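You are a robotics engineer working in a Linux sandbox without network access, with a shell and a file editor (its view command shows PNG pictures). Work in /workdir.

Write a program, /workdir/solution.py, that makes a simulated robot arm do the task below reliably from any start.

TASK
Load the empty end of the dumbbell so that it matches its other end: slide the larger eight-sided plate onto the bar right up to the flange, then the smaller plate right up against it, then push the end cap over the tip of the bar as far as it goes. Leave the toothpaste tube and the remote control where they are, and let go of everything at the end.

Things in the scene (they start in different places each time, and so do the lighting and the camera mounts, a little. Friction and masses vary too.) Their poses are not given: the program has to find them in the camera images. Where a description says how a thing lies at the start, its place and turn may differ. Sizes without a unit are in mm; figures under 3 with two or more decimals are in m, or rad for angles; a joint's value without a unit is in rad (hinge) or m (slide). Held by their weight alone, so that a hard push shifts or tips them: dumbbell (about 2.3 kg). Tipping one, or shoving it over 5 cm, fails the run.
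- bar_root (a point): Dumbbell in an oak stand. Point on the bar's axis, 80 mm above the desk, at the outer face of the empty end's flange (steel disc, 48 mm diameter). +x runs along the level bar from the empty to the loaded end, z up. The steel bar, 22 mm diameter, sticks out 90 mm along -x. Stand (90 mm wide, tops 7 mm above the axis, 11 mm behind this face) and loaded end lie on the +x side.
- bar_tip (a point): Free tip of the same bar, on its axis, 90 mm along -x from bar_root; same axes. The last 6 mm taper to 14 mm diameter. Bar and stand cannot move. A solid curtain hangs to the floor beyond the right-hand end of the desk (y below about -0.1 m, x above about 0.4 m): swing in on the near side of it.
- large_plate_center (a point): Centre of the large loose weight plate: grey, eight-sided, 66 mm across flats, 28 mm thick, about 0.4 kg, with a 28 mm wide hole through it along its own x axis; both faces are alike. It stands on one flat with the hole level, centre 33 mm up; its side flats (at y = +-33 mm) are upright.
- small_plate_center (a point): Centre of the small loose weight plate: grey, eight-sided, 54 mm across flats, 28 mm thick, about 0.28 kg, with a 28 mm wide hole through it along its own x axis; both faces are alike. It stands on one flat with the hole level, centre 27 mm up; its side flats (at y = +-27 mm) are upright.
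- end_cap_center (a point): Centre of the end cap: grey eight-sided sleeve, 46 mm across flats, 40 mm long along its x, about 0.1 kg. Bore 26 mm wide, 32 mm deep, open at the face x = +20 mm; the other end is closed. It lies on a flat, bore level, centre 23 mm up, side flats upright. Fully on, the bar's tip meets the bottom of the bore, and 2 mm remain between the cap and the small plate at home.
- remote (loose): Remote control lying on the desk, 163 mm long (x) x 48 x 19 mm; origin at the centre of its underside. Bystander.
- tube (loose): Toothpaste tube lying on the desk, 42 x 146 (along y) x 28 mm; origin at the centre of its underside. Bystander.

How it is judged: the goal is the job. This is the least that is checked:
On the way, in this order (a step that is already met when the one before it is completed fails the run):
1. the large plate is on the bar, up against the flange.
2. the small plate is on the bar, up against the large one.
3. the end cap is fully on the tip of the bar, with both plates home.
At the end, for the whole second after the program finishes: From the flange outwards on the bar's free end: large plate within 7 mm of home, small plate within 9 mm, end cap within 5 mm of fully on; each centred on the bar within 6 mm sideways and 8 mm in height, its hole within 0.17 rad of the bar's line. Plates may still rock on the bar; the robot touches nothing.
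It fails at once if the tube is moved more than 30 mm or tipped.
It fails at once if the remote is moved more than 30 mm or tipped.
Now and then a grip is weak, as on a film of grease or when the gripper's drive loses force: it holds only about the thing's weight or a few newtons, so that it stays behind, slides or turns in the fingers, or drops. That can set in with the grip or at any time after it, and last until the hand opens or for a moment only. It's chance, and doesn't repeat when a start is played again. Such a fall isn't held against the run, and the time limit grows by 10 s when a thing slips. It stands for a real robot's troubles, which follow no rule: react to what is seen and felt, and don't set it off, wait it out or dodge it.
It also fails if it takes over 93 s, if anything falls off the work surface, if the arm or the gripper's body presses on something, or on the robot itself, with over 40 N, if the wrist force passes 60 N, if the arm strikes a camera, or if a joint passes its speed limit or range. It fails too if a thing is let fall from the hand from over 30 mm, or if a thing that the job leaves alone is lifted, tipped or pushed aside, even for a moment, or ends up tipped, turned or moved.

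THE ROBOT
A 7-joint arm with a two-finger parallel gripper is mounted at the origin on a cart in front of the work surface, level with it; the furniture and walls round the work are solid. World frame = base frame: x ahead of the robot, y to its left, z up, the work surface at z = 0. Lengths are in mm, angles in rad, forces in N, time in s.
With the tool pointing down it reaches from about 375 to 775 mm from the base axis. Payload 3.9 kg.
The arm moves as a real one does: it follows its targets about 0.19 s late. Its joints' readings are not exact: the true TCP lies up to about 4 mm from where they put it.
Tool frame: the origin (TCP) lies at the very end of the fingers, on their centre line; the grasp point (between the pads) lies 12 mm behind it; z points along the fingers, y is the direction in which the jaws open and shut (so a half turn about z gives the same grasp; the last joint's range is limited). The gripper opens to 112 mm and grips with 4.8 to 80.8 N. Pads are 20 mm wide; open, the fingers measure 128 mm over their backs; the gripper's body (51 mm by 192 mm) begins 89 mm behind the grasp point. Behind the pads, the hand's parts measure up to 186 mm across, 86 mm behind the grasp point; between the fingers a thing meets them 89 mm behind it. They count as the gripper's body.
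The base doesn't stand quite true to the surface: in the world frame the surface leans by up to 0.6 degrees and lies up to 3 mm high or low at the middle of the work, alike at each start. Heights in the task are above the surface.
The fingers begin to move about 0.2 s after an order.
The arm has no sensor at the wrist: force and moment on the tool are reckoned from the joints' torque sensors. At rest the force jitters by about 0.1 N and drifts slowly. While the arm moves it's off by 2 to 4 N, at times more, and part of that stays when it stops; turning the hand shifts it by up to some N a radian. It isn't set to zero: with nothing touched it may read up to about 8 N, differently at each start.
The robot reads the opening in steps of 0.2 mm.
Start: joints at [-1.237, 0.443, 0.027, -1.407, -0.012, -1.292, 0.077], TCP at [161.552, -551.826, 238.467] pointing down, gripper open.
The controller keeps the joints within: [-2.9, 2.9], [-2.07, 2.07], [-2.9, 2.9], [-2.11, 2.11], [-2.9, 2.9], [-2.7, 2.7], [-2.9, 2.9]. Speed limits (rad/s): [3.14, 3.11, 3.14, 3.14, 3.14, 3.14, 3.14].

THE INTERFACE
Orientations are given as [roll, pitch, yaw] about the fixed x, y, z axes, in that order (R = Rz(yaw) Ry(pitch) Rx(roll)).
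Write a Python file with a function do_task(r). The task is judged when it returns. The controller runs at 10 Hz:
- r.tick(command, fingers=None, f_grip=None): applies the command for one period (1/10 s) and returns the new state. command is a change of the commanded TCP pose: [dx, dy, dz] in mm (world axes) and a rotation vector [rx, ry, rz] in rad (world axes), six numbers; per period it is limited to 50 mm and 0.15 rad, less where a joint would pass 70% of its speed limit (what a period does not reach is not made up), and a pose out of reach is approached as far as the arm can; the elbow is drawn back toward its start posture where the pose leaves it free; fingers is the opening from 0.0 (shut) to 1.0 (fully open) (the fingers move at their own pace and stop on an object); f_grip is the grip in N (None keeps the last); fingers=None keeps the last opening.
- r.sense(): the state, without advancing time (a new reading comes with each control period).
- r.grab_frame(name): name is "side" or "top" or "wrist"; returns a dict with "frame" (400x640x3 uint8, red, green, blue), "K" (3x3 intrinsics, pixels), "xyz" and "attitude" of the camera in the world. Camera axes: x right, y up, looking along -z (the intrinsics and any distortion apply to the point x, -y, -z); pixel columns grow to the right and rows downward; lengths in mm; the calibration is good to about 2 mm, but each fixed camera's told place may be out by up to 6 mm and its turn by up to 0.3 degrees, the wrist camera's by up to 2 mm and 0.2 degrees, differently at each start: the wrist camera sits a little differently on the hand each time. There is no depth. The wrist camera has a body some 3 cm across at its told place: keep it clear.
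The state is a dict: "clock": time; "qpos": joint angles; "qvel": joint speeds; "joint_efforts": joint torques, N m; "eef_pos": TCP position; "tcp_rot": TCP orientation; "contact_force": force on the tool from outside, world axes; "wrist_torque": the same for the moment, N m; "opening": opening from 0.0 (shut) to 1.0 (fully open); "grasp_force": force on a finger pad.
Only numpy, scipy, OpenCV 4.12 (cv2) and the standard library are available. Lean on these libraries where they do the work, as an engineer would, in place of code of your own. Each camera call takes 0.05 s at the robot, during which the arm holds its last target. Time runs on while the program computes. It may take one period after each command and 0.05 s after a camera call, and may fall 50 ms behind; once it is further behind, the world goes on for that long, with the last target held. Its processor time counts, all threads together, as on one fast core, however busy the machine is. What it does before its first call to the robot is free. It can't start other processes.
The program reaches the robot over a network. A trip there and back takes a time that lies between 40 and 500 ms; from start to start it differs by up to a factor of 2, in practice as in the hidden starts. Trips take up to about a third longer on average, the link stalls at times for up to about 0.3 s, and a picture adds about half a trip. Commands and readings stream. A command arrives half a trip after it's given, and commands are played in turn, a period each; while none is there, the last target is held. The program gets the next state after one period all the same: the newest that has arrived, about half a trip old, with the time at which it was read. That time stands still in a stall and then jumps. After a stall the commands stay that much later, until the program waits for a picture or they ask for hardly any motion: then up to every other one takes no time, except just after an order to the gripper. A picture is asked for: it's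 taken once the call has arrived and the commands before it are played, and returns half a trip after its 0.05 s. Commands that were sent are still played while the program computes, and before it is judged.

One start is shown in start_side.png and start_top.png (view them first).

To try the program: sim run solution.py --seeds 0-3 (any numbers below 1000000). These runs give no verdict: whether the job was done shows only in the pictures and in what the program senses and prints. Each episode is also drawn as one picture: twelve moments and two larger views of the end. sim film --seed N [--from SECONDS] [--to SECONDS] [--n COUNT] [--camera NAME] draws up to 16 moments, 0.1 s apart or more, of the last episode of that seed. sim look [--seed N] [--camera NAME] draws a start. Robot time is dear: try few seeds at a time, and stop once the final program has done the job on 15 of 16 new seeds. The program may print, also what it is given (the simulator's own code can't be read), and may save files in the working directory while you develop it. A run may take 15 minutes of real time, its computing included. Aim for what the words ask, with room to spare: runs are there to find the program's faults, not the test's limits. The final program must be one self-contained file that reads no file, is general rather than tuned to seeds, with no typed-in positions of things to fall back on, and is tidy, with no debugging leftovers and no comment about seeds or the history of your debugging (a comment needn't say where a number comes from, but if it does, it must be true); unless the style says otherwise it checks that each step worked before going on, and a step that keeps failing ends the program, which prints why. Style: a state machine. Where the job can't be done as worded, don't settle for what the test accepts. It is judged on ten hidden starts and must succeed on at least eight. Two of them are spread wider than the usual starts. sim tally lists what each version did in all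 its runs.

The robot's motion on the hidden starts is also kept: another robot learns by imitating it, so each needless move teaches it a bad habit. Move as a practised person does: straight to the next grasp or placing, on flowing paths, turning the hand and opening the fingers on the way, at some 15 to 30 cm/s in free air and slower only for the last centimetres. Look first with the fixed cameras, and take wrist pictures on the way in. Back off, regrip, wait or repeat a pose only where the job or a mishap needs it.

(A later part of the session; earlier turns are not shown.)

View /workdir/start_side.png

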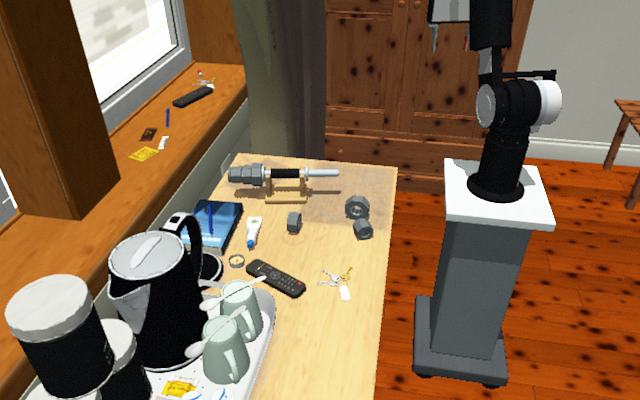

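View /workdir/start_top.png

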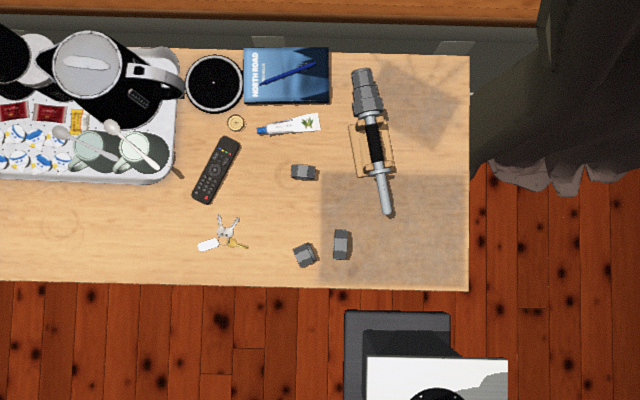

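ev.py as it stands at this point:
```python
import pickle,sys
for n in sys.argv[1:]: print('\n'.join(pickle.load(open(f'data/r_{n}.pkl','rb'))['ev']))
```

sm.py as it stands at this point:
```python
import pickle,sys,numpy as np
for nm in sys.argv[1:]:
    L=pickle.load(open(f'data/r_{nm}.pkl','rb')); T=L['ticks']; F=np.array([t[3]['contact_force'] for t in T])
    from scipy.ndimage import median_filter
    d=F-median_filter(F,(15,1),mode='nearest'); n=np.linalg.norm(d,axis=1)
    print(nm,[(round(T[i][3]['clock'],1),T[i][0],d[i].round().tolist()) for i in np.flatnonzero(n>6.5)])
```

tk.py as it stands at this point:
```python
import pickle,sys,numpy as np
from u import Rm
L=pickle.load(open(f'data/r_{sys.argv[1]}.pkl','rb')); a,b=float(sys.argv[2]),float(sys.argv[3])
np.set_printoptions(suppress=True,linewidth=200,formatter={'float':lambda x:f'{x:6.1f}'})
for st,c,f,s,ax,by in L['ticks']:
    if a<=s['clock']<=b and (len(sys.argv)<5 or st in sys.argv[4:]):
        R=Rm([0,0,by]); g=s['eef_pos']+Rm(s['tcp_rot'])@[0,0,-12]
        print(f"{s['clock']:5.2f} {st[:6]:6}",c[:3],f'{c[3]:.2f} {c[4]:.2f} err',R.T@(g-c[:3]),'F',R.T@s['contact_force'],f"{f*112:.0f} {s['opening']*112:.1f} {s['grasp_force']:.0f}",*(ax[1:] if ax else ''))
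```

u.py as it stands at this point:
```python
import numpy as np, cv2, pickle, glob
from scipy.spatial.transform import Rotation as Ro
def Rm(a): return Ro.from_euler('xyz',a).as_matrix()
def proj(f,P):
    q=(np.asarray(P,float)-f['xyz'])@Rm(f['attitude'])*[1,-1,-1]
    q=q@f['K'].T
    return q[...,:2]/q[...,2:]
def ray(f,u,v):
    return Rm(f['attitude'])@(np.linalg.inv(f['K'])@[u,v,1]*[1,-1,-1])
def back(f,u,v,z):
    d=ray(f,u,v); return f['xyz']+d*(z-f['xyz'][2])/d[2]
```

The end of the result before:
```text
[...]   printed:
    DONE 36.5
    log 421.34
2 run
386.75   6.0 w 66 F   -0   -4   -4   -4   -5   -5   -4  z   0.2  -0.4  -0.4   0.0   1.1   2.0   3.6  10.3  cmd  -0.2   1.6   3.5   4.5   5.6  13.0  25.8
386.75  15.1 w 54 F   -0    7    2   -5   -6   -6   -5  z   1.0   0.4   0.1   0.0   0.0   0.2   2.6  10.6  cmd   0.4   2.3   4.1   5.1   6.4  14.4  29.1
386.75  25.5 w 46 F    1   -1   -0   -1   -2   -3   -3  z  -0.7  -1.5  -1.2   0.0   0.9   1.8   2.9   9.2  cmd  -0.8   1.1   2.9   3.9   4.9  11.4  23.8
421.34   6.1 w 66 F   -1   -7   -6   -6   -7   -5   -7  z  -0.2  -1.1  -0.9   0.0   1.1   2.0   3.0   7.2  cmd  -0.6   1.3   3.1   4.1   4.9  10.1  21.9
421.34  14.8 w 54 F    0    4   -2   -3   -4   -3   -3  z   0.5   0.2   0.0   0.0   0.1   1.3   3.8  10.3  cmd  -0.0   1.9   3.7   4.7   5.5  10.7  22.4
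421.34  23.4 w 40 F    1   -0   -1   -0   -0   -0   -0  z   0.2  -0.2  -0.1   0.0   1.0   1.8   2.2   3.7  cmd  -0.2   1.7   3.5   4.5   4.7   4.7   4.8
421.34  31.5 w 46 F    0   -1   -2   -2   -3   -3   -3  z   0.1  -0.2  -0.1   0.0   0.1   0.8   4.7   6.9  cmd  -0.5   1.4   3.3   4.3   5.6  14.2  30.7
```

```bash
cd /workdir && python3 ev.py 386.75; python3 sm.py 386.75; python3 ev.py 421.34 | grep -E "hung|in_hand|held"
```

View /workdir/pics/film_38_1000.png

```text
0.0 survey large plate
2.3 reach large plate
     measure_loose large plate True [(0.97, 204)] [476.2 244.7  33. ] yaw 2.107 pitch -0.000 roll 0.000
     measure_loose small plate False [(0.0, 0)] [556.1 447.9  27. ] yaw 2.004 pitch -0.000 roll 0.000
     measure_loose end cap False [(0.98, 53), (0.77, 52), (0.79, 52), (0.65, 52)] [429.  325.9  23. ] yaw -3.123 pitch -0.000 roll 0.000
     grasp [475.95 245.15  32.    -1.03   0.  ] open 84.0 True
4.7 grip large plate
     in_hand [ 0.5  0.  -0.4] opening 65.8
6.0 carry large plate
     measure_held  True [(0.95, 142)] [-0.1 -0.5  0.4] yaw 0.001 pitch 0.001 roll 0.010
     measure_bar  True [(0.99, 172)] [590.4  66.6  78.6] yaw 0.097 pitch -0.000 roll 0.000
7.7 thread large plate
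10.4 release large plate
     measure_hung  True [(0.92, 134)] [-14.4  -2.   -2.3] yaw -0.005 pitch -0.029 roll -0.108 bar [591.2  66.7  78.6]
11.3 reach small plate
     measure_loose small plate True [(0.86, 174)] [553.  447.5  25.6] yaw 2.015 pitch -0.000 roll 0.000
     measure_loose end cap True [(0.92, 196), (0.46, 214), (0.69, 196), (0.46, 217)] [428.1 322.4  21.6] yaw -3.094 pitch -0.000 roll 0.000
     grasp [552.6  448.42  24.55  -1.13   0.  ] open 72.0 True
13.7 grip small plate
     in_hand [0.6 0.  0.3] opening 53.8
15.1 carry small plate
     measure_held  True [(0.91, 130)] [ 1.3 -0.4  3.6] yaw 0.001 pitch -0.007 roll 0.005
     measure_bar  True [(0.99, 149)] [591.2  66.7  78.9] yaw 0.098 pitch -0.000 roll 0.000
17.3 thread small plate
19.6 release small plate
     measure_hung  True [(0.98, 85)] [-43.   -0.3  -2.9] yaw -0.000 pitch -0.002 roll 0.024 bar [592.2  66.8  78.9]
20.6 reach end cap
     measure_loose end cap True [(0.97, 174), (0.56, 174), (0.76, 170), (0.52, 174)] [428.3 326.2  21.9] yaw -3.102 pitch -0.000 roll 0.000
     grasp [427.34 326.17  20.87   3.18   0.  ] open 64.0 True
23.8 grip end cap
     in_hand [-1.8 -0.  -0.9] opening 45.7
25.5 carry end cap
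     measure_held  True [(0.91, 123)] [-3.2 -0.4  0.9] yaw -0.000 pitch 0.009 roll 0.001
     measure_bar  True [(0.99, 90)] [591.9  68.2  78.7] yaw 0.095 pitch -0.000 roll 0.000
28.6 thread end cap
30.8 release end cap
     measure_hung  True [(0.98, 123)] [-79.5  -0.5  -2.3] yaw -0.006 pitch -0.017 roll -0.036 bar [592.9  68.3  78.7]
386.75 [(15.1, 'grip', [-1.0, -2.0, 7.0]), (19.7, 'release', [-7.0, -2.0, 1.0]), (30.7, 'thread', [-2.0, -1.0, 11.0]), (30.8, 'thread', [-5.0, -0.0, 13.0]), (30.9, 'release', [-6.0, -0.0, 13.0]), (30.9, 'release', [-6.0, -0.0, 13.0])]
     in_hand [ 1.5 -0.  -0.7] opening 65.8
     measure_held  True [(0.91, 151)] [ 2.3 -1.6 -0.3] yaw 0.000 pitch -0.013 roll -0.001
     measure_hung  True [(0.97, 106)] [-14.2  -0.9  -2.5] yaw -0.005 pitch -0.009 roll -0.059 bar [586.7 126.3  79.4]
     in_hand [ 0.8  0.  -0.1] opening 53.8
     measure_held  True [(0.91, 137)] [ 1.5 -1.5  0.6] yaw 0.008 pitch -0.014 roll -0.000
     measure_hung  True [(0.99, 51)] [-43.1  -1.7  -3.1] yaw -0.003 pitch 0.014 roll -0.027 bar [587.3 126.5  79.5]
     in_hand [ -9.5  -0.  -12.8] opening 39.8
     in_hand [-0.6 -0.  -0.6] opening 45.7
     measure_held  True [(0.94, 127)] [-0.8 -1.5 -1.8] yaw 0.002 pitch 0.002 roll -0.001
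     measure_hung  True [(0.98, 122)] [-79.1  -0.6  -2.2] yaw -0.010 pitch -0.017 roll -0.027 bar [587.6 126.3  79.4]
```

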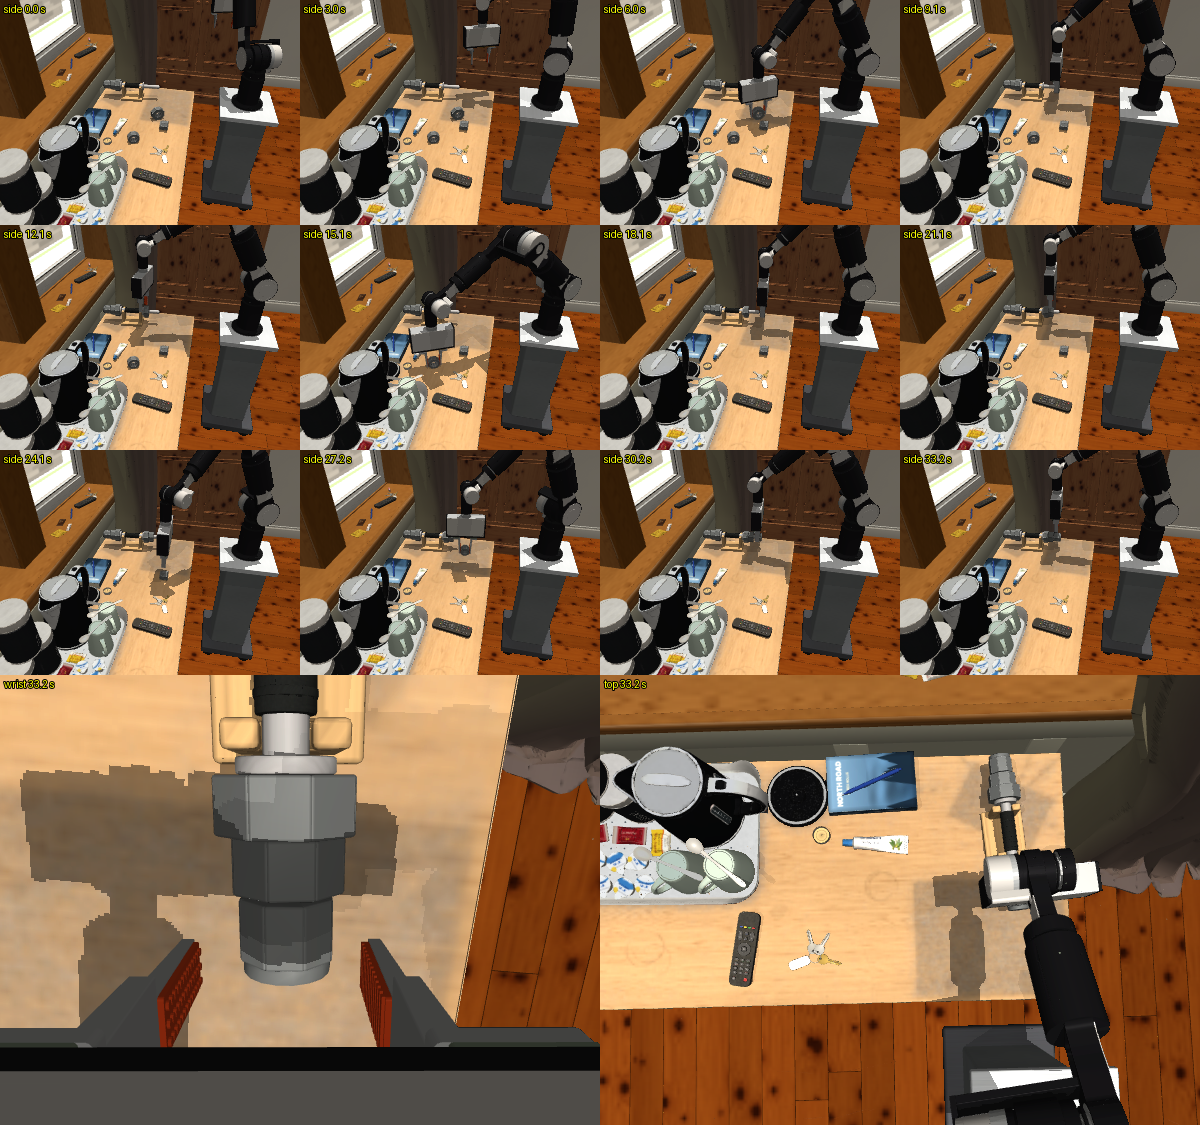

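```bash
cd /workdir && awk 'length>120' solution.py; sim run solution.py --seeds 1004-1009
```

```text
seed 1004: ran (30.48 s, 0.23 s of it while the program computed)
  peaks (forces smoothed over 0.04 s; joint_speed as a share of its limit): {'wrist_N': 7.79, 'joint_speed': 0.45}
  printed:
    Both plates and the end cap are home.
seed 1005: ran (35.53 s, 0.23 s of it while the program computed)
  peaks (forces smoothed over 0.04 s; joint_speed as a share of its limit): {'wrist_N': 17.07, 'joint_speed': 0.53}
  printed:
    20.0 s, small plate: it catches on the tip
    Both plates and the end cap are home.
seed 1006: ran (29.26 s, 0.24 s of it while the program computed)
  peaks (forces smoothed over 0.04 s; joint_speed as a share of its limit): {'wrist_N': 7.82, 'joint_speed': 0.18}
  printed:
    Both plates and the end cap are home.
seed 1007: ran (31.94 s, 0.23 s of it while the program computed)
  peaks (forces smoothed over 0.04 s; joint_speed as a share of its limit): {'wrist_N': 7.37, 'joint_speed': 0.52}
  printed:
    Both plates and the end cap are home.
seed 1008: ran (32.23 s, 0.24 s of it while the program computed)
  peaks (forces smoothed over 0.04 s; joint_speed as a share of its limit): {'wrist_N': 8.9, 'joint_speed': 0.52}
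  printed:
    Both plates and the end cap are home.
seed 1009: ran (32.42 s, 0.2 s of it while the program computed)
  peaks (forces smoothed over 0.04 s; joint_speed as a share of its limit): {'wrist_N': 6.62, 'joint_speed': 0.35}
  printed:
    Both plates and the end cap are home.
seed 1004 drawn, picture: /workdir/pics/film_47_1004.png
seed 1005 drawn, picture: /workdir/pics/film_47_1005.png
seed 1006 drawn, picture: /workdir/pics/film_47_1006.png
seed 1007 drawn, picture: /workdir/pics/film_47_1007.png
seed 1008 drawn, picture: /workdir/pics/film_47_1008.png
seed 1009 drawn, picture: /workdir/pics/film_47_1009.png
6 run
```

```bash
cd /workdir && sim film --seed 1005 --from 15.5 --to 24.5 --n 16 --camera wrist
```

```text
picture: /workdir/pics/part_2_1005.png
```

View /workdir/pics/part_2_1005.png

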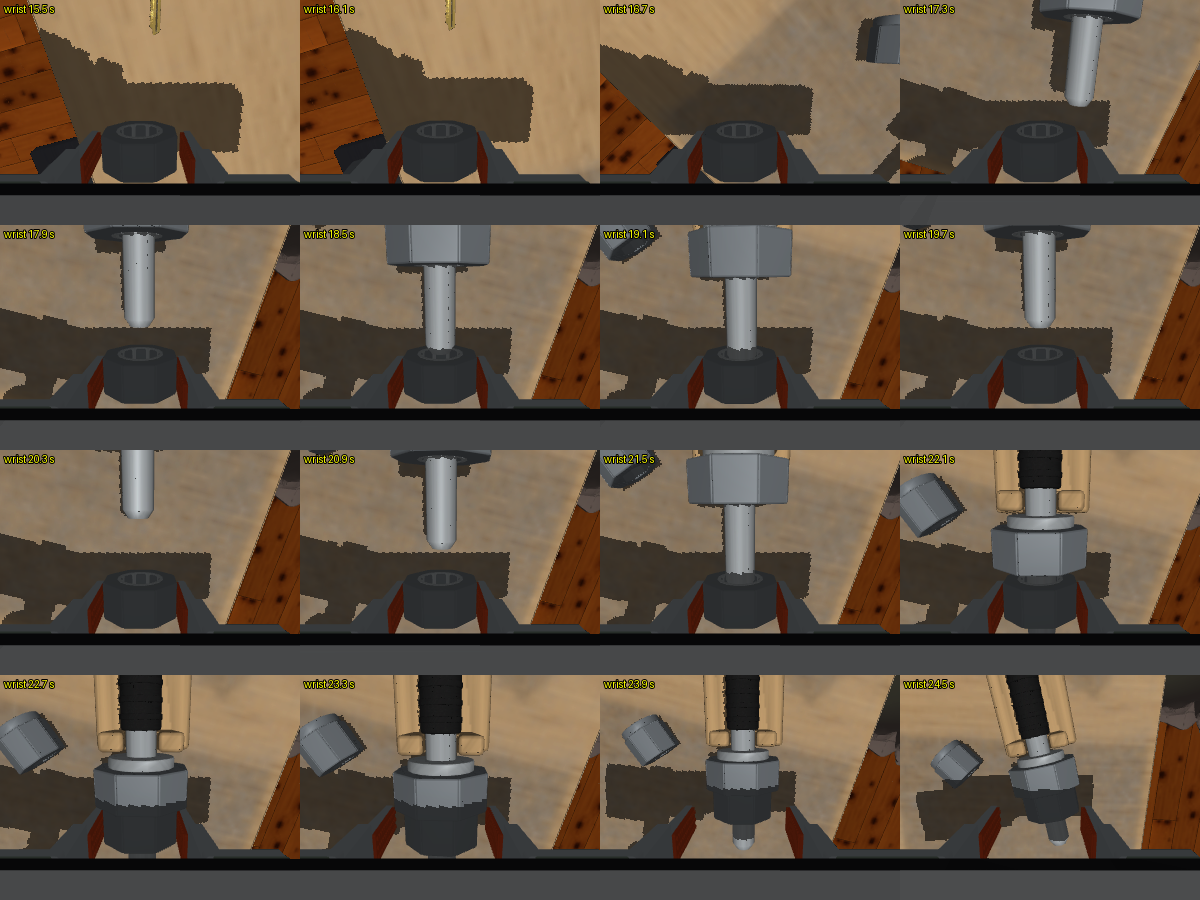

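```bash
cd /workdir && sim run dev.py --seeds 1005-1005 | grep -v drawn | tee o.txt; n=$(grep -o 'log .*' o.txt | cut -d' ' -f2); python3 ev.py $n; python3 tk.py $n 17.0 22.5
```

```text
seed 1005: ran (32.83 s, 0.35 s of it while the program computed)
  peaks (forces smoothed over 0.04 s; joint_speed as a share of its limit): {'wrist_N': 6.86, 'joint_speed': 0.53}
  printed:
    DONE 31.5
    log 386.17
1 run
0.0 survey large plate
2.3 reach large plate
     measure_loose large plate True [(0.91, 204)] [545.3 330.3  33. ] yaw 1.822 pitch -0.000 roll 0.000
     measure_loose small plate False [(0.96, 100)] [353.5 359.2  27. ] yaw 1.304 pitch -0.000 roll 0.000
     grasp [545.21 330.75  32.    -1.32   0.  ] open 78.0 True
5.0 grip large plate
     in_hand [-0.2  0.  -0.2] opening 65.8
6.2 carry large plate
     measure_held  True [(0.92, 145)] [ 0.1 -0.6 -1. ] yaw -0.000 pitch -0.020 roll 0.001
     measure_bar  True [(0.98, 172)] [530.1  75.1  78.9] yaw 0.268 pitch -0.000 roll 0.000
8.5 thread large plate
11.1 release large plate
     measure_hung  True [(0.94, 134)] [-14.3   0.1  -1.1] yaw 0.001 pitch -0.015 roll 0.007 bar [530.3  75.2  78.9]
12.1 reach small plate
     measure_loose small plate True [(0.92, 173)] [354.6 362.5  25.9] yaw 1.316 pitch -0.000 roll 0.000
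     measure_loose end cap False [(0.0, 0), (0.0, 0), (0.0, 0), (0.0, 0)] [536.  184.3  23. ] yaw -2.312 pitch -0.000 roll 0.000
     grasp [354.32 361.54  24.9    1.32   0.  ] open 72.0 True
14.3 grip small plate
     in_hand [ 3.1 -0.  -0.3] opening 53.8
15.7 carry small plate
     measure_held  True [(0.92, 140)] [ 2.9 -0.7  1.6] yaw 0.002 pitch -0.021 roll 0.001
     measure_bar  True [(0.97, 150)] [530.4  75.   79.1] yaw 0.269 pitch -0.000 roll 0.000
17.6 thread small plate
20.0 release small plate
     measure_hung  True [(0.93, 82)] [-42.5  -0.3  -2. ] yaw -0.003 pitch -0.013 roll 0.011 bar [530.7  75.1  79.1]
21.0 reach end cap
     measure_loose end cap True [(0.9, 174), (0.54, 174), (0.66, 169), (0.49, 172)] [534.8 185.6  22.1] yaw -2.298 pitch -0.000 roll 0.000
     grasp [534.09 184.85  21.06  -2.3    0.  ] open 64.0 True
23.9 grip end cap
     in_hand [-2.6  0.   1.5] opening 45.7
25.5 carry end cap
     measure_held  True [(0.91, 122)] [-3.4 -0.6  3.9] yaw -0.006 pitch 0.011 roll 0.002
     measure_bar  True [(0.96, 91)] [530.3  75.   78.6] yaw 0.273 pitch -0.000 roll 0.000
28.3 thread end cap
30.3 release end cap
     measure_hung  True [(0.94, 123)] [-79.6   0.1  -1.2] yaw -0.001 pitch -0.026 roll 0.016 bar [531.   75.2  78.6]
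17.01 carry  [ 397.2   94.4   79.2] 0.44 0.00 err [   6.7   63.9    2.1] F [   1.9   -4.3   -3.5] 42 53.8 45
17.11 carry  [ 401.4   68.7   79.2] 0.36 0.00 err [   6.6   63.1    2.1] F [   3.8   -3.2   -4.9] 42 53.8 45
17.21 carry  [ 404.3   50.2   79.2] 0.30 0.00 err [   6.0   55.3    2.9] F [   2.6   -2.6   -4.6] 42 53.8 45
17.31 carry  [ 405.7   42.0   79.2] 0.27 0.00 err [   4.5   38.7    4.3] F [   3.4   -4.4   -3.3] 42 53.8 45
17.41 carry  [ 405.8   41.0   79.2] 0.27 0.00 err [   1.3   19.8    4.8] F [   1.9   -4.2   -4.2] 42 53.8 45
17.51 carry  [ 405.8   41.0   79.2] 0.27 0.00 err [  -1.8    7.9    3.4] F [   1.5   -3.1   -4.8] 42 53.8 45
17.61 carry  [ 405.8   41.0   79.2] 0.27 0.00 err [  -1.8    3.1    2.1] F [   1.6   -4.5   -2.9] 42 53.8 45
17.83 thread [ 408.7   41.9   78.3] 0.27 0.00 err [  -3.6    0.5    1.7] F [   2.0   -4.5   -3.2] 42 53.8 45 [-128.1    2.8    3.8]
17.93 thread [ 413.4   43.4   77.5] 0.27 0.00 err [  -7.9   -0.1    2.4] F [   1.4   -4.1   -3.2] 42 53.8 45 [-126.9    0.3    2.6]
18.03 thread [ 418.3   44.8   77.5] 0.27 0.00 err [ -10.4   -1.0    2.0] F [   1.3   -3.0   -2.6] 42 53.8 45 [-126.2   -0.1    2.4]
18.13 thread [ 423.1   46.1   77.5] 0.27 0.00 err [ -11.0   -2.5    1.6] F [   3.1   -2.9   -2.0] 42 53.8 45 [-123.7   -1.0    2.0]
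18.23 thread [ 424.2   46.9   77.1] 0.27 0.00 err [  -7.0   -3.5    1.5] F [   2.3   -3.6   -1.3] 42 53.8 45 [-119.3   -2.5    1.6]
18.33 thread [ 424.0   47.5   76.9] 0.27 0.00 err [  -3.1   -3.0    1.3] F [   2.6   -3.8   -2.9] 42 53.8 45 [-114.0   -3.0    1.2]
18.43 thread [ 425.9   48.4   76.7] 0.27 0.00 err [  -3.0   -2.4    1.1] F [   2.1   -3.8   -2.4] 42 53.8 45 [-110.1   -1.9    0.8]
18.53 thread [ 429.7   49.6   76.7] 0.27 0.00 err [  -6.1   -1.7    0.9] F [   2.8   -3.6   -3.0] 42 53.8 45 [-108.0   -0.9    0.4]
18.63 thread [ 434.5   51.0   76.6] 0.27 0.00 err [  -9.2   -1.2    1.0] F [   4.0   -4.2   -3.2] 42 53.8 45 [-107.1   -0.1    0.2]
18.73 thread [ 441.3   52.7   76.6] 0.27 0.00 err [ -12.8   -0.4    0.9] F [   1.9   -3.7   -2.8] 42 53.8 45 [-105.2    0.5    0.1]
18.83 thread [ 450.0   54.9   76.6] 0.27 0.00 err [ -17.1    0.0    0.9] F [   2.4   -2.7   -4.6] 42 53.8 45 [-101.8    1.2    0.1]
18.93 thread [ 458.7   57.0   76.6] 0.27 0.00 err [ -19.7    0.4    0.8] F [   3.0   -4.3   -3.8] 42 53.8 45 [ -97.1    1.4    0.0]
19.03 thread [ 467.5   59.2   76.6] 0.27 0.00 err [ -20.6    0.7    0.7] F [   1.7   -3.6   -5.2] 42 53.8 45 [ -90.7    1.4   -0.1]
19.13 thread [ 475.8   61.1   76.6] 0.27 0.00 err [ -20.5    1.2    0.5] F [   2.5   -3.5   -4.5] 42 53.8 45 [ -82.6    1.5   -0.2]
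19.23 thread [ 480.4   62.1   76.7] 0.27 0.00 err [ -16.4    1.1    0.4] F [   2.5   -4.3   -4.8] 42 53.8 45 [ -73.9    1.7   -0.3]
19.33 thread [ 483.0   62.5   76.8] 0.27 0.00 err [ -11.0    0.7    0.3] F [   2.7   -3.4   -4.6] 42 53.8 45 [ -65.2    1.3   -0.4]
19.43 thread [ 484.4   62.8   76.9] 0.27 0.00 err [  -6.8    0.4    0.2] F [   3.2   -4.8   -4.5] 42 53.8 45 [ -57.2    0.6   -0.4]
19.53 thread [ 485.3   63.0   76.9] 0.27 0.00 err [  -4.3    0.0    0.2] F [   3.5   -3.0   -4.3] 42 53.8 45 [ -51.6    0.2   -0.4]
19.63 thread [ 486.1   63.3   77.0] 0.27 0.00 err [  -3.0   -0.2    0.4] F [   3.2   -2.3   -4.8] 42 53.8 45 [ -48.1   -0.2   -0.3]
19.73 thread [ 487.0   63.6   77.0] 0.27 0.00 err [  -2.5   -0.4    0.6] F [   2.3   -2.2   -4.4] 42 53.8 45 [ -46.0   -0.5   -0.1]
19.83 thread [ 487.8   63.9   77.0] 0.27 0.00 err [  -2.4   -0.5    0.7] F [   2.6   -1.9   -4.1] 42 53.8 45 [ -44.6   -0.6    0.2]
19.93 thread [ 488.7   64.3   76.9] 0.27 0.00 err [  -2.3   -0.6    0.7] F [   2.3   -2.4   -3.7] 42 53.8 45 [ -43.5   -0.5    0.2]
20.03 thread [ 489.5   64.6   76.9] 0.27 0.00 err [  -3.0   -0.6    0.7] F [   0.0   -2.4   -3.4] 42 53.8 45 [ -42.6   -0.5    0.2]
20.13 releas [ 487.6   64.1   76.9] 0.27 0.00 err [  -1.0   -0.5    0.5] F [  -2.7   -3.0   -2.9] 72 53.8 45
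20.23 releas [ 487.6   64.1   76.9] 0.27 0.00 err [  -0.9   -0.5    0.2] F [  -4.6   -2.7   -2.4] 72 53.8 45
20.33 releas [ 487.6   64.1   76.9] 0.27 0.00 err [  -0.4   -0.5   -0.0] F [   1.0   -2.8   -1.7] 72 56.4 0
20.43 releas [ 487.6   64.1   76.9] 0.27 0.00 err [   0.5   -0.3   -0.3] F [   1.4   -2.4   -1.2] 72 67.2 0
20.53 releas [ 487.6   64.1   77.9] 0.27 0.00 err [   1.4   -0.4   -1.6] F [   1.3   -2.8   -1.8] 72 71.5 0
20.63 releas [ 487.6   64.1   85.3] 0.27 0.00 err [   0.8   -0.4   -9.0] F [   1.6   -3.1   -2.5] 72 72.0 0
20.73 releas [ 487.6   64.1  100.5] 0.27 0.00 err [   1.3   -0.6  -22.1] F [   1.3   -3.5   -2.1] 72 72.0 0
20.83 releas [ 487.6   64.1  118.3] 0.27 0.00 err [  -1.0   -0.5  -34.3] F [   2.0   -3.3   -1.5] 72 72.0 0
20.93 releas [ 487.6   64.1  133.5] 0.27 0.00 err [  -2.6   -0.4  -37.6] F [   3.4   -4.1   -1.6] 72 72.0 0
21.03 releas [ 487.6   64.1  140.9] 0.27 0.00 err [  -1.5   -0.7  -29.3] F [   1.8   -3.0   -0.8] 72 72.0 0
21.25 reach  [ 487.7   64.3  141.9] 0.26 0.00 err [  -0.4   -0.3   -5.2] F [   4.2   -2.3    0.3] 72 72.0 0
21.35 reach  [ 488.4   66.2  141.9] 0.22 0.00 err [  -1.7   -2.0   -2.0] F [   3.5   -3.0   -0.8] 64 72.0 0
21.45 reach  [ 490.1   70.3  141.9] 0.14 0.00 err [  -4.2   -5.4   -0.7] F [   4.6   -3.2   -0.8] 64 72.0 0
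21.55 reach  [ 492.4   76.0  141.9] 0.01 0.00 err [  -6.6  -10.0    0.6] F [   2.9   -5.5   -0.4] 64 69.4 0
21.65 reach  [ 494.7   82.0  141.9] -0.12 0.00 err [  -7.4  -12.9    3.1] F [   1.4   -3.9   -0.2] 64 64.6 0
21.75 reach  [ 497.1   88.0  141.9] -0.25 0.00 err [  -7.8  -14.3    4.5] F [   0.6   -2.8   -0.4] 64 64.2 0
21.85 reach  [ 499.5   94.0  141.9] -0.38 0.00 err [  -8.2  -14.8    4.5] F [   3.5   -2.8   -2.3] 64 63.9 0
21.95 reach  [ 501.9   99.9  141.9] -0.51 0.00 err [  -8.3  -14.8    4.4] F [   1.7   -2.3   -0.4] 64 63.9 0
22.05 reach  [ 504.3  105.9  141.9] -0.63 0.00 err [  -8.4  -14.8    4.3] F [   1.9   -0.8   -0.7] 64 63.9 0
22.15 reach  [ 506.7  111.9  141.9] -0.76 0.00 err [  -8.4  -14.8    4.3] F [   1.0   -2.3    0.7] 64 63.9 0
22.25 reach  [ 509.1  117.8  141.9] -0.89 0.00 err [  -8.4  -14.8    4.3] F [   2.7   -3.4   -1.1] 64 63.9 0
22.35 reach  [ 511.5  123.8  141.9] -1.02 0.00 err [  -8.4  -14.8    4.3] F [   1.6   -2.2   -1.5] 64 63.9 0
22.45 reach  [ 513.8  129.8  141.9] -1.15 0.00 err [  -8.4  -14.8    4.2] F [   2.0   -2.2    0.4] 64 63.9 0
```

```bash
cd /workdir && ls -t pics | grep 1005; python3 - <<'E'
import cv2,glob,os,numpy as np
f=sorted(glob.glob('pics/film_*_1005.png'),key=os.path.getmtime)
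a,b=[cv2.imread(x)[675:,600:] for x in f[:2]]
c=lambda i:cv2.resize(i[40:260,280:500],None,fx=3,fy=3)
cv2.imwrite('m.png',np.hstack([c(a),c(b)]))
E
```

View /workdir/m.png

```text
film_48_1005.png
part_2_1005.png
film_47_1005.png
```

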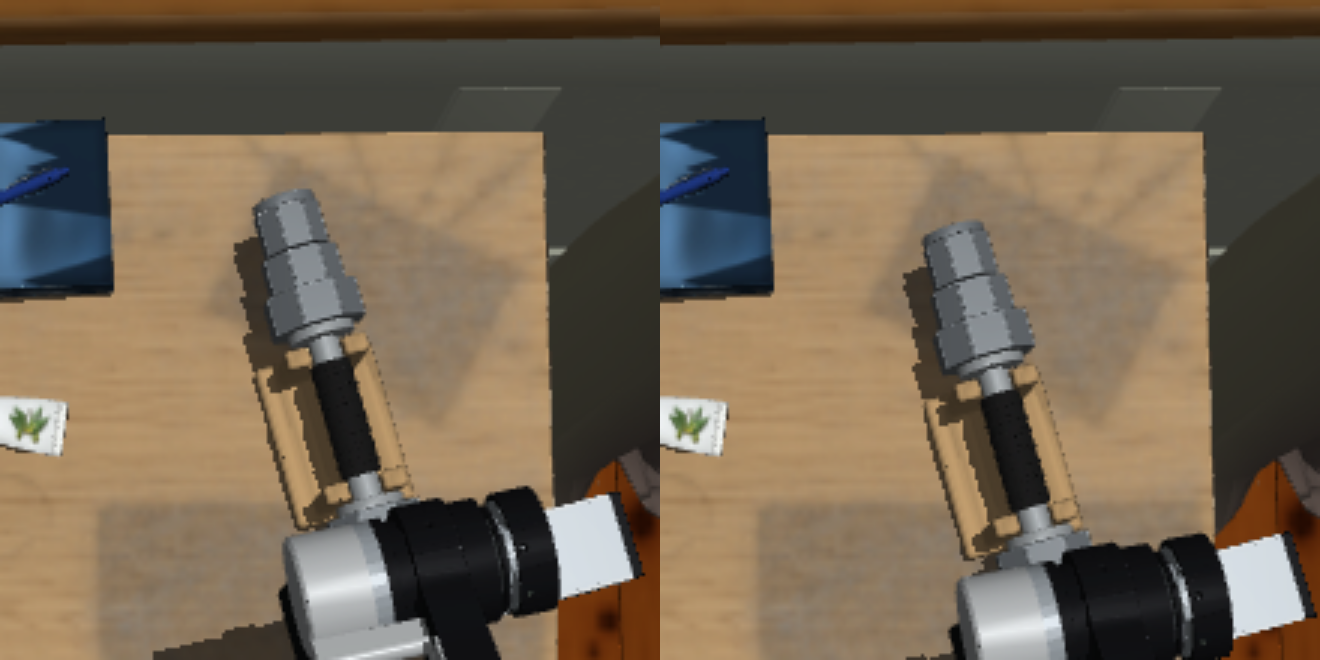

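```bash
cd /workdir && cat > th.py <<'E'
import pickle,glob,os,sys,numpy as np
from u import Rm
fs=sorted(glob.glob('data/r_*.pkl'),key=os.path.getmtime)[-int(sys.argv[1]):]
for f in fs:
    try: L=pickle.load(open(f,'rb'))
    except Exception as e: continue
    T=L['ticks']; segs=[];cur=[]
    for t in T:
        if t[0]=='thread': cur.append(t)
        elif cur: segs.append(cur);cur=[]
    for s in segs:
        w=s[0][3]['opening']*112; mouth=-110 if w<50 else -104
        N=np.array([t[4][1] for t in s]); 
        if N[0,0]>mouth: continue
        F=np.array([Rm([0,0,t[5]]).T@t[3]['contact_force'] for t in s]); F-=np.median(F[:6],0)
        xs=mouth+np.array([-18,-12,-6,0,6,12,20])
        X=np.maximum.accumulate(N[:,0])
        y=np.interp(xs,X,N[:,1]); z=np.interp(xs,X,N[:,2])
        k=(N[:,0]>mouth)&(N[:,0]<mouth+28)
        print(f[7:13],f"{s[0][3]['clock']:5.1f} w{w:3.0f} n{len(s)} t0 {np.argmax(N[:,0]>mouth)}",'y',' '.join(f'{a:4.1f}' for a in y),' z',' '.join(f'{a:4.1f}' for a in z),' F',np.abs(F[k]).max(0).round(0) if k.any() else '')
E
python3 th.py 22
```

```text
392.67   8.2 w 66 n23 t0 7 y 19.6 19.6 -1.5 -0.8 -0.1  0.2  0.4  z 21.2 21.2  0.7  0.4  0.2  0.1  0.1  F [2. 2. 0.]
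392.67  16.2 w 54 n20 t0 7 y -0.5 -0.6 -0.5 -0.3 -0.2 -0.3 -0.9  z  0.3  0.2  0.3  0.4  0.4  0.5  0.5  F [1. 2. 1.]
392.67  24.6 w 46 n16 t0 7 y  0.4 -0.1 -0.4 -0.4 -0.4 -0.3 -0.2  z  1.2  0.5  0.4  0.4  0.4  0.3  0.2  F [2. 2. 1.]
391.37   7.5 w 66 n24 t0 7 y -1.0 -0.6 -0.4 -0.2 -0.0 -0.1 -0.7  z  0.7  0.3  0.3  0.3  0.3  0.4  0.5  F [2. 2. 1.]
391.37  16.1 w 54 n20 t0 8 y -1.7 -0.6  0.2  0.1  0.1  0.0 -0.0  z  1.8  1.0  0.6  0.3  0.2  0.1  0.1  F [2. 1. 1.]
391.37  24.2 w 46 n19 t0 10 y -1.9 -0.6 -0.2 -0.0  0.1  0.1  0.1  z  2.2  3.5  1.7 -0.9 -1.0 -1.0 -1.0  F [1. 1. 1.]
393.75  14.0 w 66 n27 t0 8 y -2.1 -2.3 -1.8 -0.2  1.3  1.7  1.7  z  0.4  0.6  0.6  0.4  0.3  0.3  0.1  F [3. 1. 1.]
393.75  23.4 w 54 n21 t0 8 y -1.8 -1.0 -0.6 -0.4 -0.0  0.3  0.8  z  0.4  0.3  0.4  0.4  0.4  0.4  0.4  F [1. 1. 1.]
393.75  31.4 w 46 n17 t0 8 y  6.4  0.5  2.0  1.7  0.6 -0.4 -1.6  z 19.3  0.4  0.4  0.4  0.4  0.4  0.3  F [1. 1. 2.]
388.38   8.4 w 66 n24 t0 8 y -0.9 -0.5 -0.4 -0.2 -0.1 -0.1 -0.0  z  1.4  0.7  0.5  0.3  0.2  0.2  0.2  F [0. 2. 1.]
388.38  16.1 w 54 n23 t0 8 y -0.9 -2.0 -1.6  0.4  0.7  0.6  0.5  z  1.4  1.1  0.8  0.1  0.1  0.1  0.0  F [1. 2. 1.]
388.38  25.5 w 46 n20 t0 10 y 17.0 -2.4 -1.5  0.7  0.8  0.8  0.6  z  2.5  2.8  1.5 -0.5 -0.5 -0.5 -0.6  F [1. 2. 3.]
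416.39  14.3 w 66 n21 t0 8 y 21.4  0.2 -0.2 -0.4 -0.4 -0.4 -0.3  z 14.0  0.6  0.4  0.3  0.3  0.3  0.3  F [1. 1. 1.]
416.39  21.1 w 54 n22 t0 10 y  1.2  2.1  1.2 -2.2 -1.4 -0.2  0.4  z  1.3  2.7  1.9 -0.5 -0.6 -0.6 -0.5  F [2. 2. 1.]
416.39  31.3 w 46 n17 t0 7 y  1.0  0.0 -1.2 -1.7 -1.6 -1.2 -0.8  z  1.7  0.4  0.5  0.4  0.3  0.1  0.1  F [2. 2. 2.]
406.34   8.4 w 66 n23 t0 7 y  1.0 -0.2 -0.8 -1.6 -2.2 -1.5 -0.2  z  2.2  0.8  0.6  0.5  0.5  0.4  0.3  F [1. 2. 4.]
406.34  16.6 w 54 n23 t0 9 y 10.2 -2.2 -2.5 -0.2  1.2  1.3  1.1  z 18.6  0.5  0.7  0.3  0.4  0.3  0.1  F [1. 1. 2.]
406.34  24.3 w 46 n19 t0 9 y  9.0 -2.7 -2.2 -0.2  1.0  1.0  0.9  z 18.2  0.6  0.7  0.3  0.4  0.2  0.0  F [1. 2. 2.]
398.32   7.6 w 66 n24 t0 8 y -1.1 -0.5 -0.2  0.2  0.3  0.3  0.4  z  1.2  0.6  0.7  0.5  0.4  0.3  0.2  F [1. 2. 1.]
398.32  16.2 w 54 n23 t0 10 y 24.5 -0.4 -1.8 -0.4  0.7  1.2  1.6  z  1.6  2.5  1.6 -0.4 -0.7 -0.7 -0.7  F [1. 2. 3.]
398.32  26.5 w 46 n18 t0 8 y  3.0 -0.8 -0.9 -0.6 -0.2  0.0  0.6  z 25.2  0.8  0.5  0.3  0.2  0.1 -0.0  F [1. 2. 1.]
417.63   7.0 w 66 n24 t0 8 y  0.5 -0.3 -1.2 -2.6 -0.5  0.6  1.6  z  0.5  2.5  1.7 -0.1 -0.5 -0.5 -0.4  F [2. 1. 1.]
417.63  14.6 w 54 n24 t0 10 y -3.0 -2.2 -0.8  0.6  0.8  0.7  0.6  z  1.3  3.3  1.6 -0.7 -0.9 -0.9 -0.7  F [1. 1. 2.]
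417.63  24.8 w 46 n20 t0 10 y 14.5 14.5 -1.7  0.8  1.1  1.1  1.3  z 38.1 38.1  0.3  0.5  0.4  0.3 -0.1  F [1. 1. 2.]
394.85   8.2 w 66 n26 t0 10 y  2.4  1.5  1.6 -0.8 -0.8 -1.1 -1.6  z 26.6  3.7  0.8 -0.6 -0.6 -0.5 -0.4  F [1. 2. 2.]
394.85  16.0 w 54 n23 t0 8 y  9.1 -2.2 -2.4 -1.1  0.9  1.4  1.6  z 21.5  0.6  0.7  0.4  0.3  0.3  0.2  F [2. 3. 1.]
394.85  24.7 w 46 n16 t0 9 y 13.2 -1.3  0.3  1.6 -0.3 -1.8 -2.2  z  2.9  3.1  1.6 -0.2 -0.7 -1.0 -1.1  F [4. 2. 6.]
393.68   8.8 w 66 n23 t0 8 y  0.1 -0.4 -0.3 -0.3 -0.2 -0.2 -0.4  z -0.1  0.3  0.4  0.5  0.5  0.5  0.5  F [2. 2. 1.]
393.68  18.4 w 54 n21 t0 8 y -0.3 -0.8 -1.2 -1.6 -1.3 -0.5  0.4  z -0.4  0.2  0.3  0.4  0.5  0.5  0.5  F [1. 2. 1.]
393.68  26.5 w 46 n15 t0 8 y -0.5 -1.7 -2.1 -1.2  0.3  1.1  1.7  z  0.6  0.5  0.6  0.5  0.0 -0.4 -0.5  F [3. 1. 9.]
391.19   8.4 w 66 n26 t0 10 y 13.0 -0.3 -0.0 -0.2 -0.1 -0.1 -0.0  z  1.7  2.8  1.8 -0.5 -0.7 -0.6 -0.6  F [1. 1. 0.]
391.19  17.5 w 54 n20 t0 8 y -0.8 -0.3 -0.3 -0.2 -0.1  0.1  1.0  z  0.4  0.4  0.4  0.4  0.4  0.4  0.4  F [1. 2. 1.]
391.19  25.7 w 46 n17 t0 7 y  7.5 -0.3  0.5  0.9  0.5  0.0 -0.5  z 19.1  0.3  0.4  0.4  0.4  0.4  0.3  F [3. 1. 2.]
414.61   8.8 w 66 n25 t0 8 y -1.9 -0.8 -0.3  0.0  0.2  0.3  0.3  z  1.2  0.7  0.4  0.2  0.2  0.2  0.2  F [2. 2. 2.]
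414.61  16.8 w 54 n23 t0 10 y 24.2 24.2 -1.4  0.6  0.8  0.8  1.0  z  0.0  0.0  1.5 -0.5 -0.6 -0.6 -0.5  F [1. 1. 1.]
414.61  25.8 w 46 n19 t0 10 y 13.4 -2.0 -1.0  0.6  0.8  0.7  0.5  z  3.1  2.7  1.2 -0.5 -0.5 -0.5 -0.6  F [2. 1. 1.]
397.44   8.5 w 66 n26 t0 10 y -2.4 -2.5 -1.2  0.7  1.1  1.2  1.3  z  1.2  0.8  0.3  0.2  0.2  0.1  0.0  F [2. 1. 1.]
397.44  17.5 w 54 n20 t0 8 y -0.5 -0.5 -0.6 -0.3 -0.1  0.1  0.4  z  0.2  0.2  0.3  0.4  0.4  0.5  0.4  F [1. 1. 1.]
397.44  26.2 w 46 n21 t0 11 y  0.5 -0.7 -2.2  0.6  1.4  1.5  1.5  z  3.3  3.2  1.9 -0.8 -0.9 -0.8 -0.7  F [1. 1. 1.]
425.87  15.0 w 66 n23 t0 8 y -0.5 -0.3 -0.3 -0.3 -0.2  0.0  0.6  z  0.1  0.3  0.4  0.4  0.4  0.4  0.4  F [1. 1. 2.]
425.87  22.3 w 54 n23 t0 10 y -0.8 -1.8 -1.5  0.5  0.7  0.6  0.5  z  1.4  2.9  2.0 -0.6 -0.7 -0.7 -0.6  F [1. 1. 2.]
425.87  32.3 w 46 n17 t0 8 y -1.1 -0.8 -0.6 -0.3  0.1  0.6  1.2  z  0.1  0.2  0.3  0.4  0.2 -0.1 -0.3  F [2. 1. 8.]
423.79  14.3 w 66 n23 t0 8 y -0.2  0.1  0.2  0.1 -0.0 -0.0 -0.2  z -0.3  0.3  0.5  0.5  0.6  0.6  0.5  F [1. 2. 1.]
423.79  37.5 w 54 n19 t0 8 y -0.9 -0.9 -0.7 -0.4 -0.1  0.1  0.2  z  0.1  0.2  0.3  0.4  0.5  0.5  0.5  F [1. 1. 1.]
423.79  54.3 w 46 n18 t0 8 y -0.4 -0.2 -0.4 -0.2 -0.2 -0.1 -0.1  z -0.7  0.3  0.6  0.6  0.3  0.0 -0.1  F [5. 2. 8.]
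416.28  25.0 w 66 n24 t0 8 y -1.2 -0.6 -0.4 -0.2  0.1  0.3  0.5  z  0.1  0.0  0.2  0.2  0.3  0.3  0.4  F [1. 1. 1.]
416.28  33.3 w 54 n20 t0 11 y -0.7 -1.0 -2.1  0.7  1.2  1.4  1.5  z  2.0  2.4  1.5 -0.7 -0.7 -0.6 -0.5  F [0. 1. 6.]
416.28  78.8 w 46 n17 t0 7 y  3.2  0.6  0.7 -0.1 -0.8 -1.1 -1.2  z  2.8  1.0  0.2 -0.3 -0.5 -0.5 -0.5  F [1. 2. 1.]
399.20   9.0 w 66 n26 t0 8 y  0.6 -0.0 -0.3 -0.3 -0.4 -0.3 -0.3  z  1.3  0.7  0.5  0.4  0.3  0.2  0.2  F [1. 1. 1.]
399.20  41.1 w 54 n23 t0 8 y  0.4 -0.8 -2.0 -2.6 -1.5  0.7  1.1  z  2.2  1.3  0.7  0.3 -0.0 -0.1  0.2  F [2. 1. 1.]
399.20  66.1 w 46 n22 t0 10 y -1.3 -1.0 -0.6  0.2  0.4  0.4  0.4  z  1.7  2.9  1.7 -0.2 -0.9 -1.1 -1.2  F [2. 2. 2.]
419.68   9.3 w 66 n13 t0 8 y -2.0 -1.2 -0.2  0.1  0.2  0.3  0.4  z  0.4  0.4  0.3  0.4  0.7  0.8  0.6  F [2. 2. 4.]
419.68  32.0 w 66 n24 t0 8 y -0.8 -0.2  0.5  0.3  0.0 -0.1 -0.2  z -0.2  0.0  0.2  0.3  0.5  0.6  0.6  F [1. 2. 3.]
419.68  40.5 w 54 n23 t0 9 y -1.1 -2.4 -1.5  0.6  1.0  0.9  0.6  z  0.9  1.0  0.8  0.1  0.2  0.2  0.1  F [2. 2. 2.]
419.68  49.1 w 46 n14 t0 8 y -0.7 -0.1  0.3  0.1 -0.1 -0.2 -0.3  z -2.6 -0.7  0.1  0.5  0.8  0.9  0.8  F [2. 1. 2.]
419.68  76.0 w 46 n16 t0 7 y -2.3 -1.7 -1.3 -1.0 -0.7 -0.4 -0.2  z  2.3  1.1  0.3 -0.2 -0.4 -0.4 -0.4  F [1. 2. 2.]
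383.75  14.0 w 66 n25 t0 8 y  0.4  0.0 -0.2 -0.3 -0.3 -0.3 -0.3  z -0.2  0.0  0.2  0.4  0.5  0.6  0.6  F [1. 2. 1.]
383.75  24.4 w 54 n22 t0 7 y -1.6 -1.4 -0.9 -0.3  0.1  0.3  0.2  z  0.8  0.3  0.3  0.3  0.4  0.4  0.4  F [1. 1. 2.]
383.75  37.5 w 46 n17 t0 8 y -2.0 -2.1 -1.6 -1.2 -0.9 -0.5  1.0  z  0.1  0.1  0.3  0.5  0.6  0.6  0.3  F [2. 1. 1.]
386.75   8.0 w 66 n25 t0 8 y -0.6 -0.2 -0.2 -0.2 -0.1 -0.1 -0.0  z  2.6  1.6  0.5 -0.0 -0.3 -0.4 -0.3  F [2. 2. 1.]
386.75  17.5 w 54 n22 t0 9 y -1.5 -0.8 -0.3 -0.1 -0.0  0.0  0.1  z  4.3  2.9  1.1 -0.3 -0.4 -0.4 -0.4  F [2. 1. 3.]
386.75  28.8 w 46 n21 t0 8 y -1.4 -0.7 -0.4 -0.1  0.0  0.2  0.3  z  0.7  1.7  2.7  2.5 -1.7 -0.7 -0.2  F [1. 2. 3.]
421.34   8.3 w 66 n24 t0 8 y  0.4  0.3  0.0 -0.2 -0.3 -0.4 -0.4  z  0.0  0.0  0.2  0.3  0.5  0.6  0.6  F [1. 1. 2.]
421.34  16.9 w 54 n20 t0 8 y -1.3 -0.8 -0.7 -0.8 -1.0 -1.2 -0.7  z -0.1  0.1  0.3  0.5  0.6  0.7  0.6  F [1. 1. 1.]
421.34  33.7 w 46 n17 t0 8 y -0.6 -0.4 -0.4 -0.3 -0.2 -0.1 -0.0  z  0.1  0.4  0.4  0.4  0.4  0.4  0.2  F [1. 2. 2.]
386.17   8.8 w 66 n24 t0 8 y -0.4 -0.4 -0.3 -0.3 -0.2 -0.1 -0.2  z  0.0  0.3  0.4  0.5  0.5  0.5  0.5  F [1. 2. 1.]
386.17  17.8 w 54 n23 t0 10 y -1.6 -2.8 -1.8  0.8  1.3  1.4  1.5  z  1.8  1.4  0.8  0.1  0.0 -0.1 -0.2  F [1. 1. 2.]
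386.17  28.6 w 46 n18 t0 8 y -0.3 -0.4 -0.4 -0.3 -0.2 -0.2 -0.1  z  1.0  0.5  0.4  0.3  0.3  0.3  0.2  F [2. 1. 3.]
```

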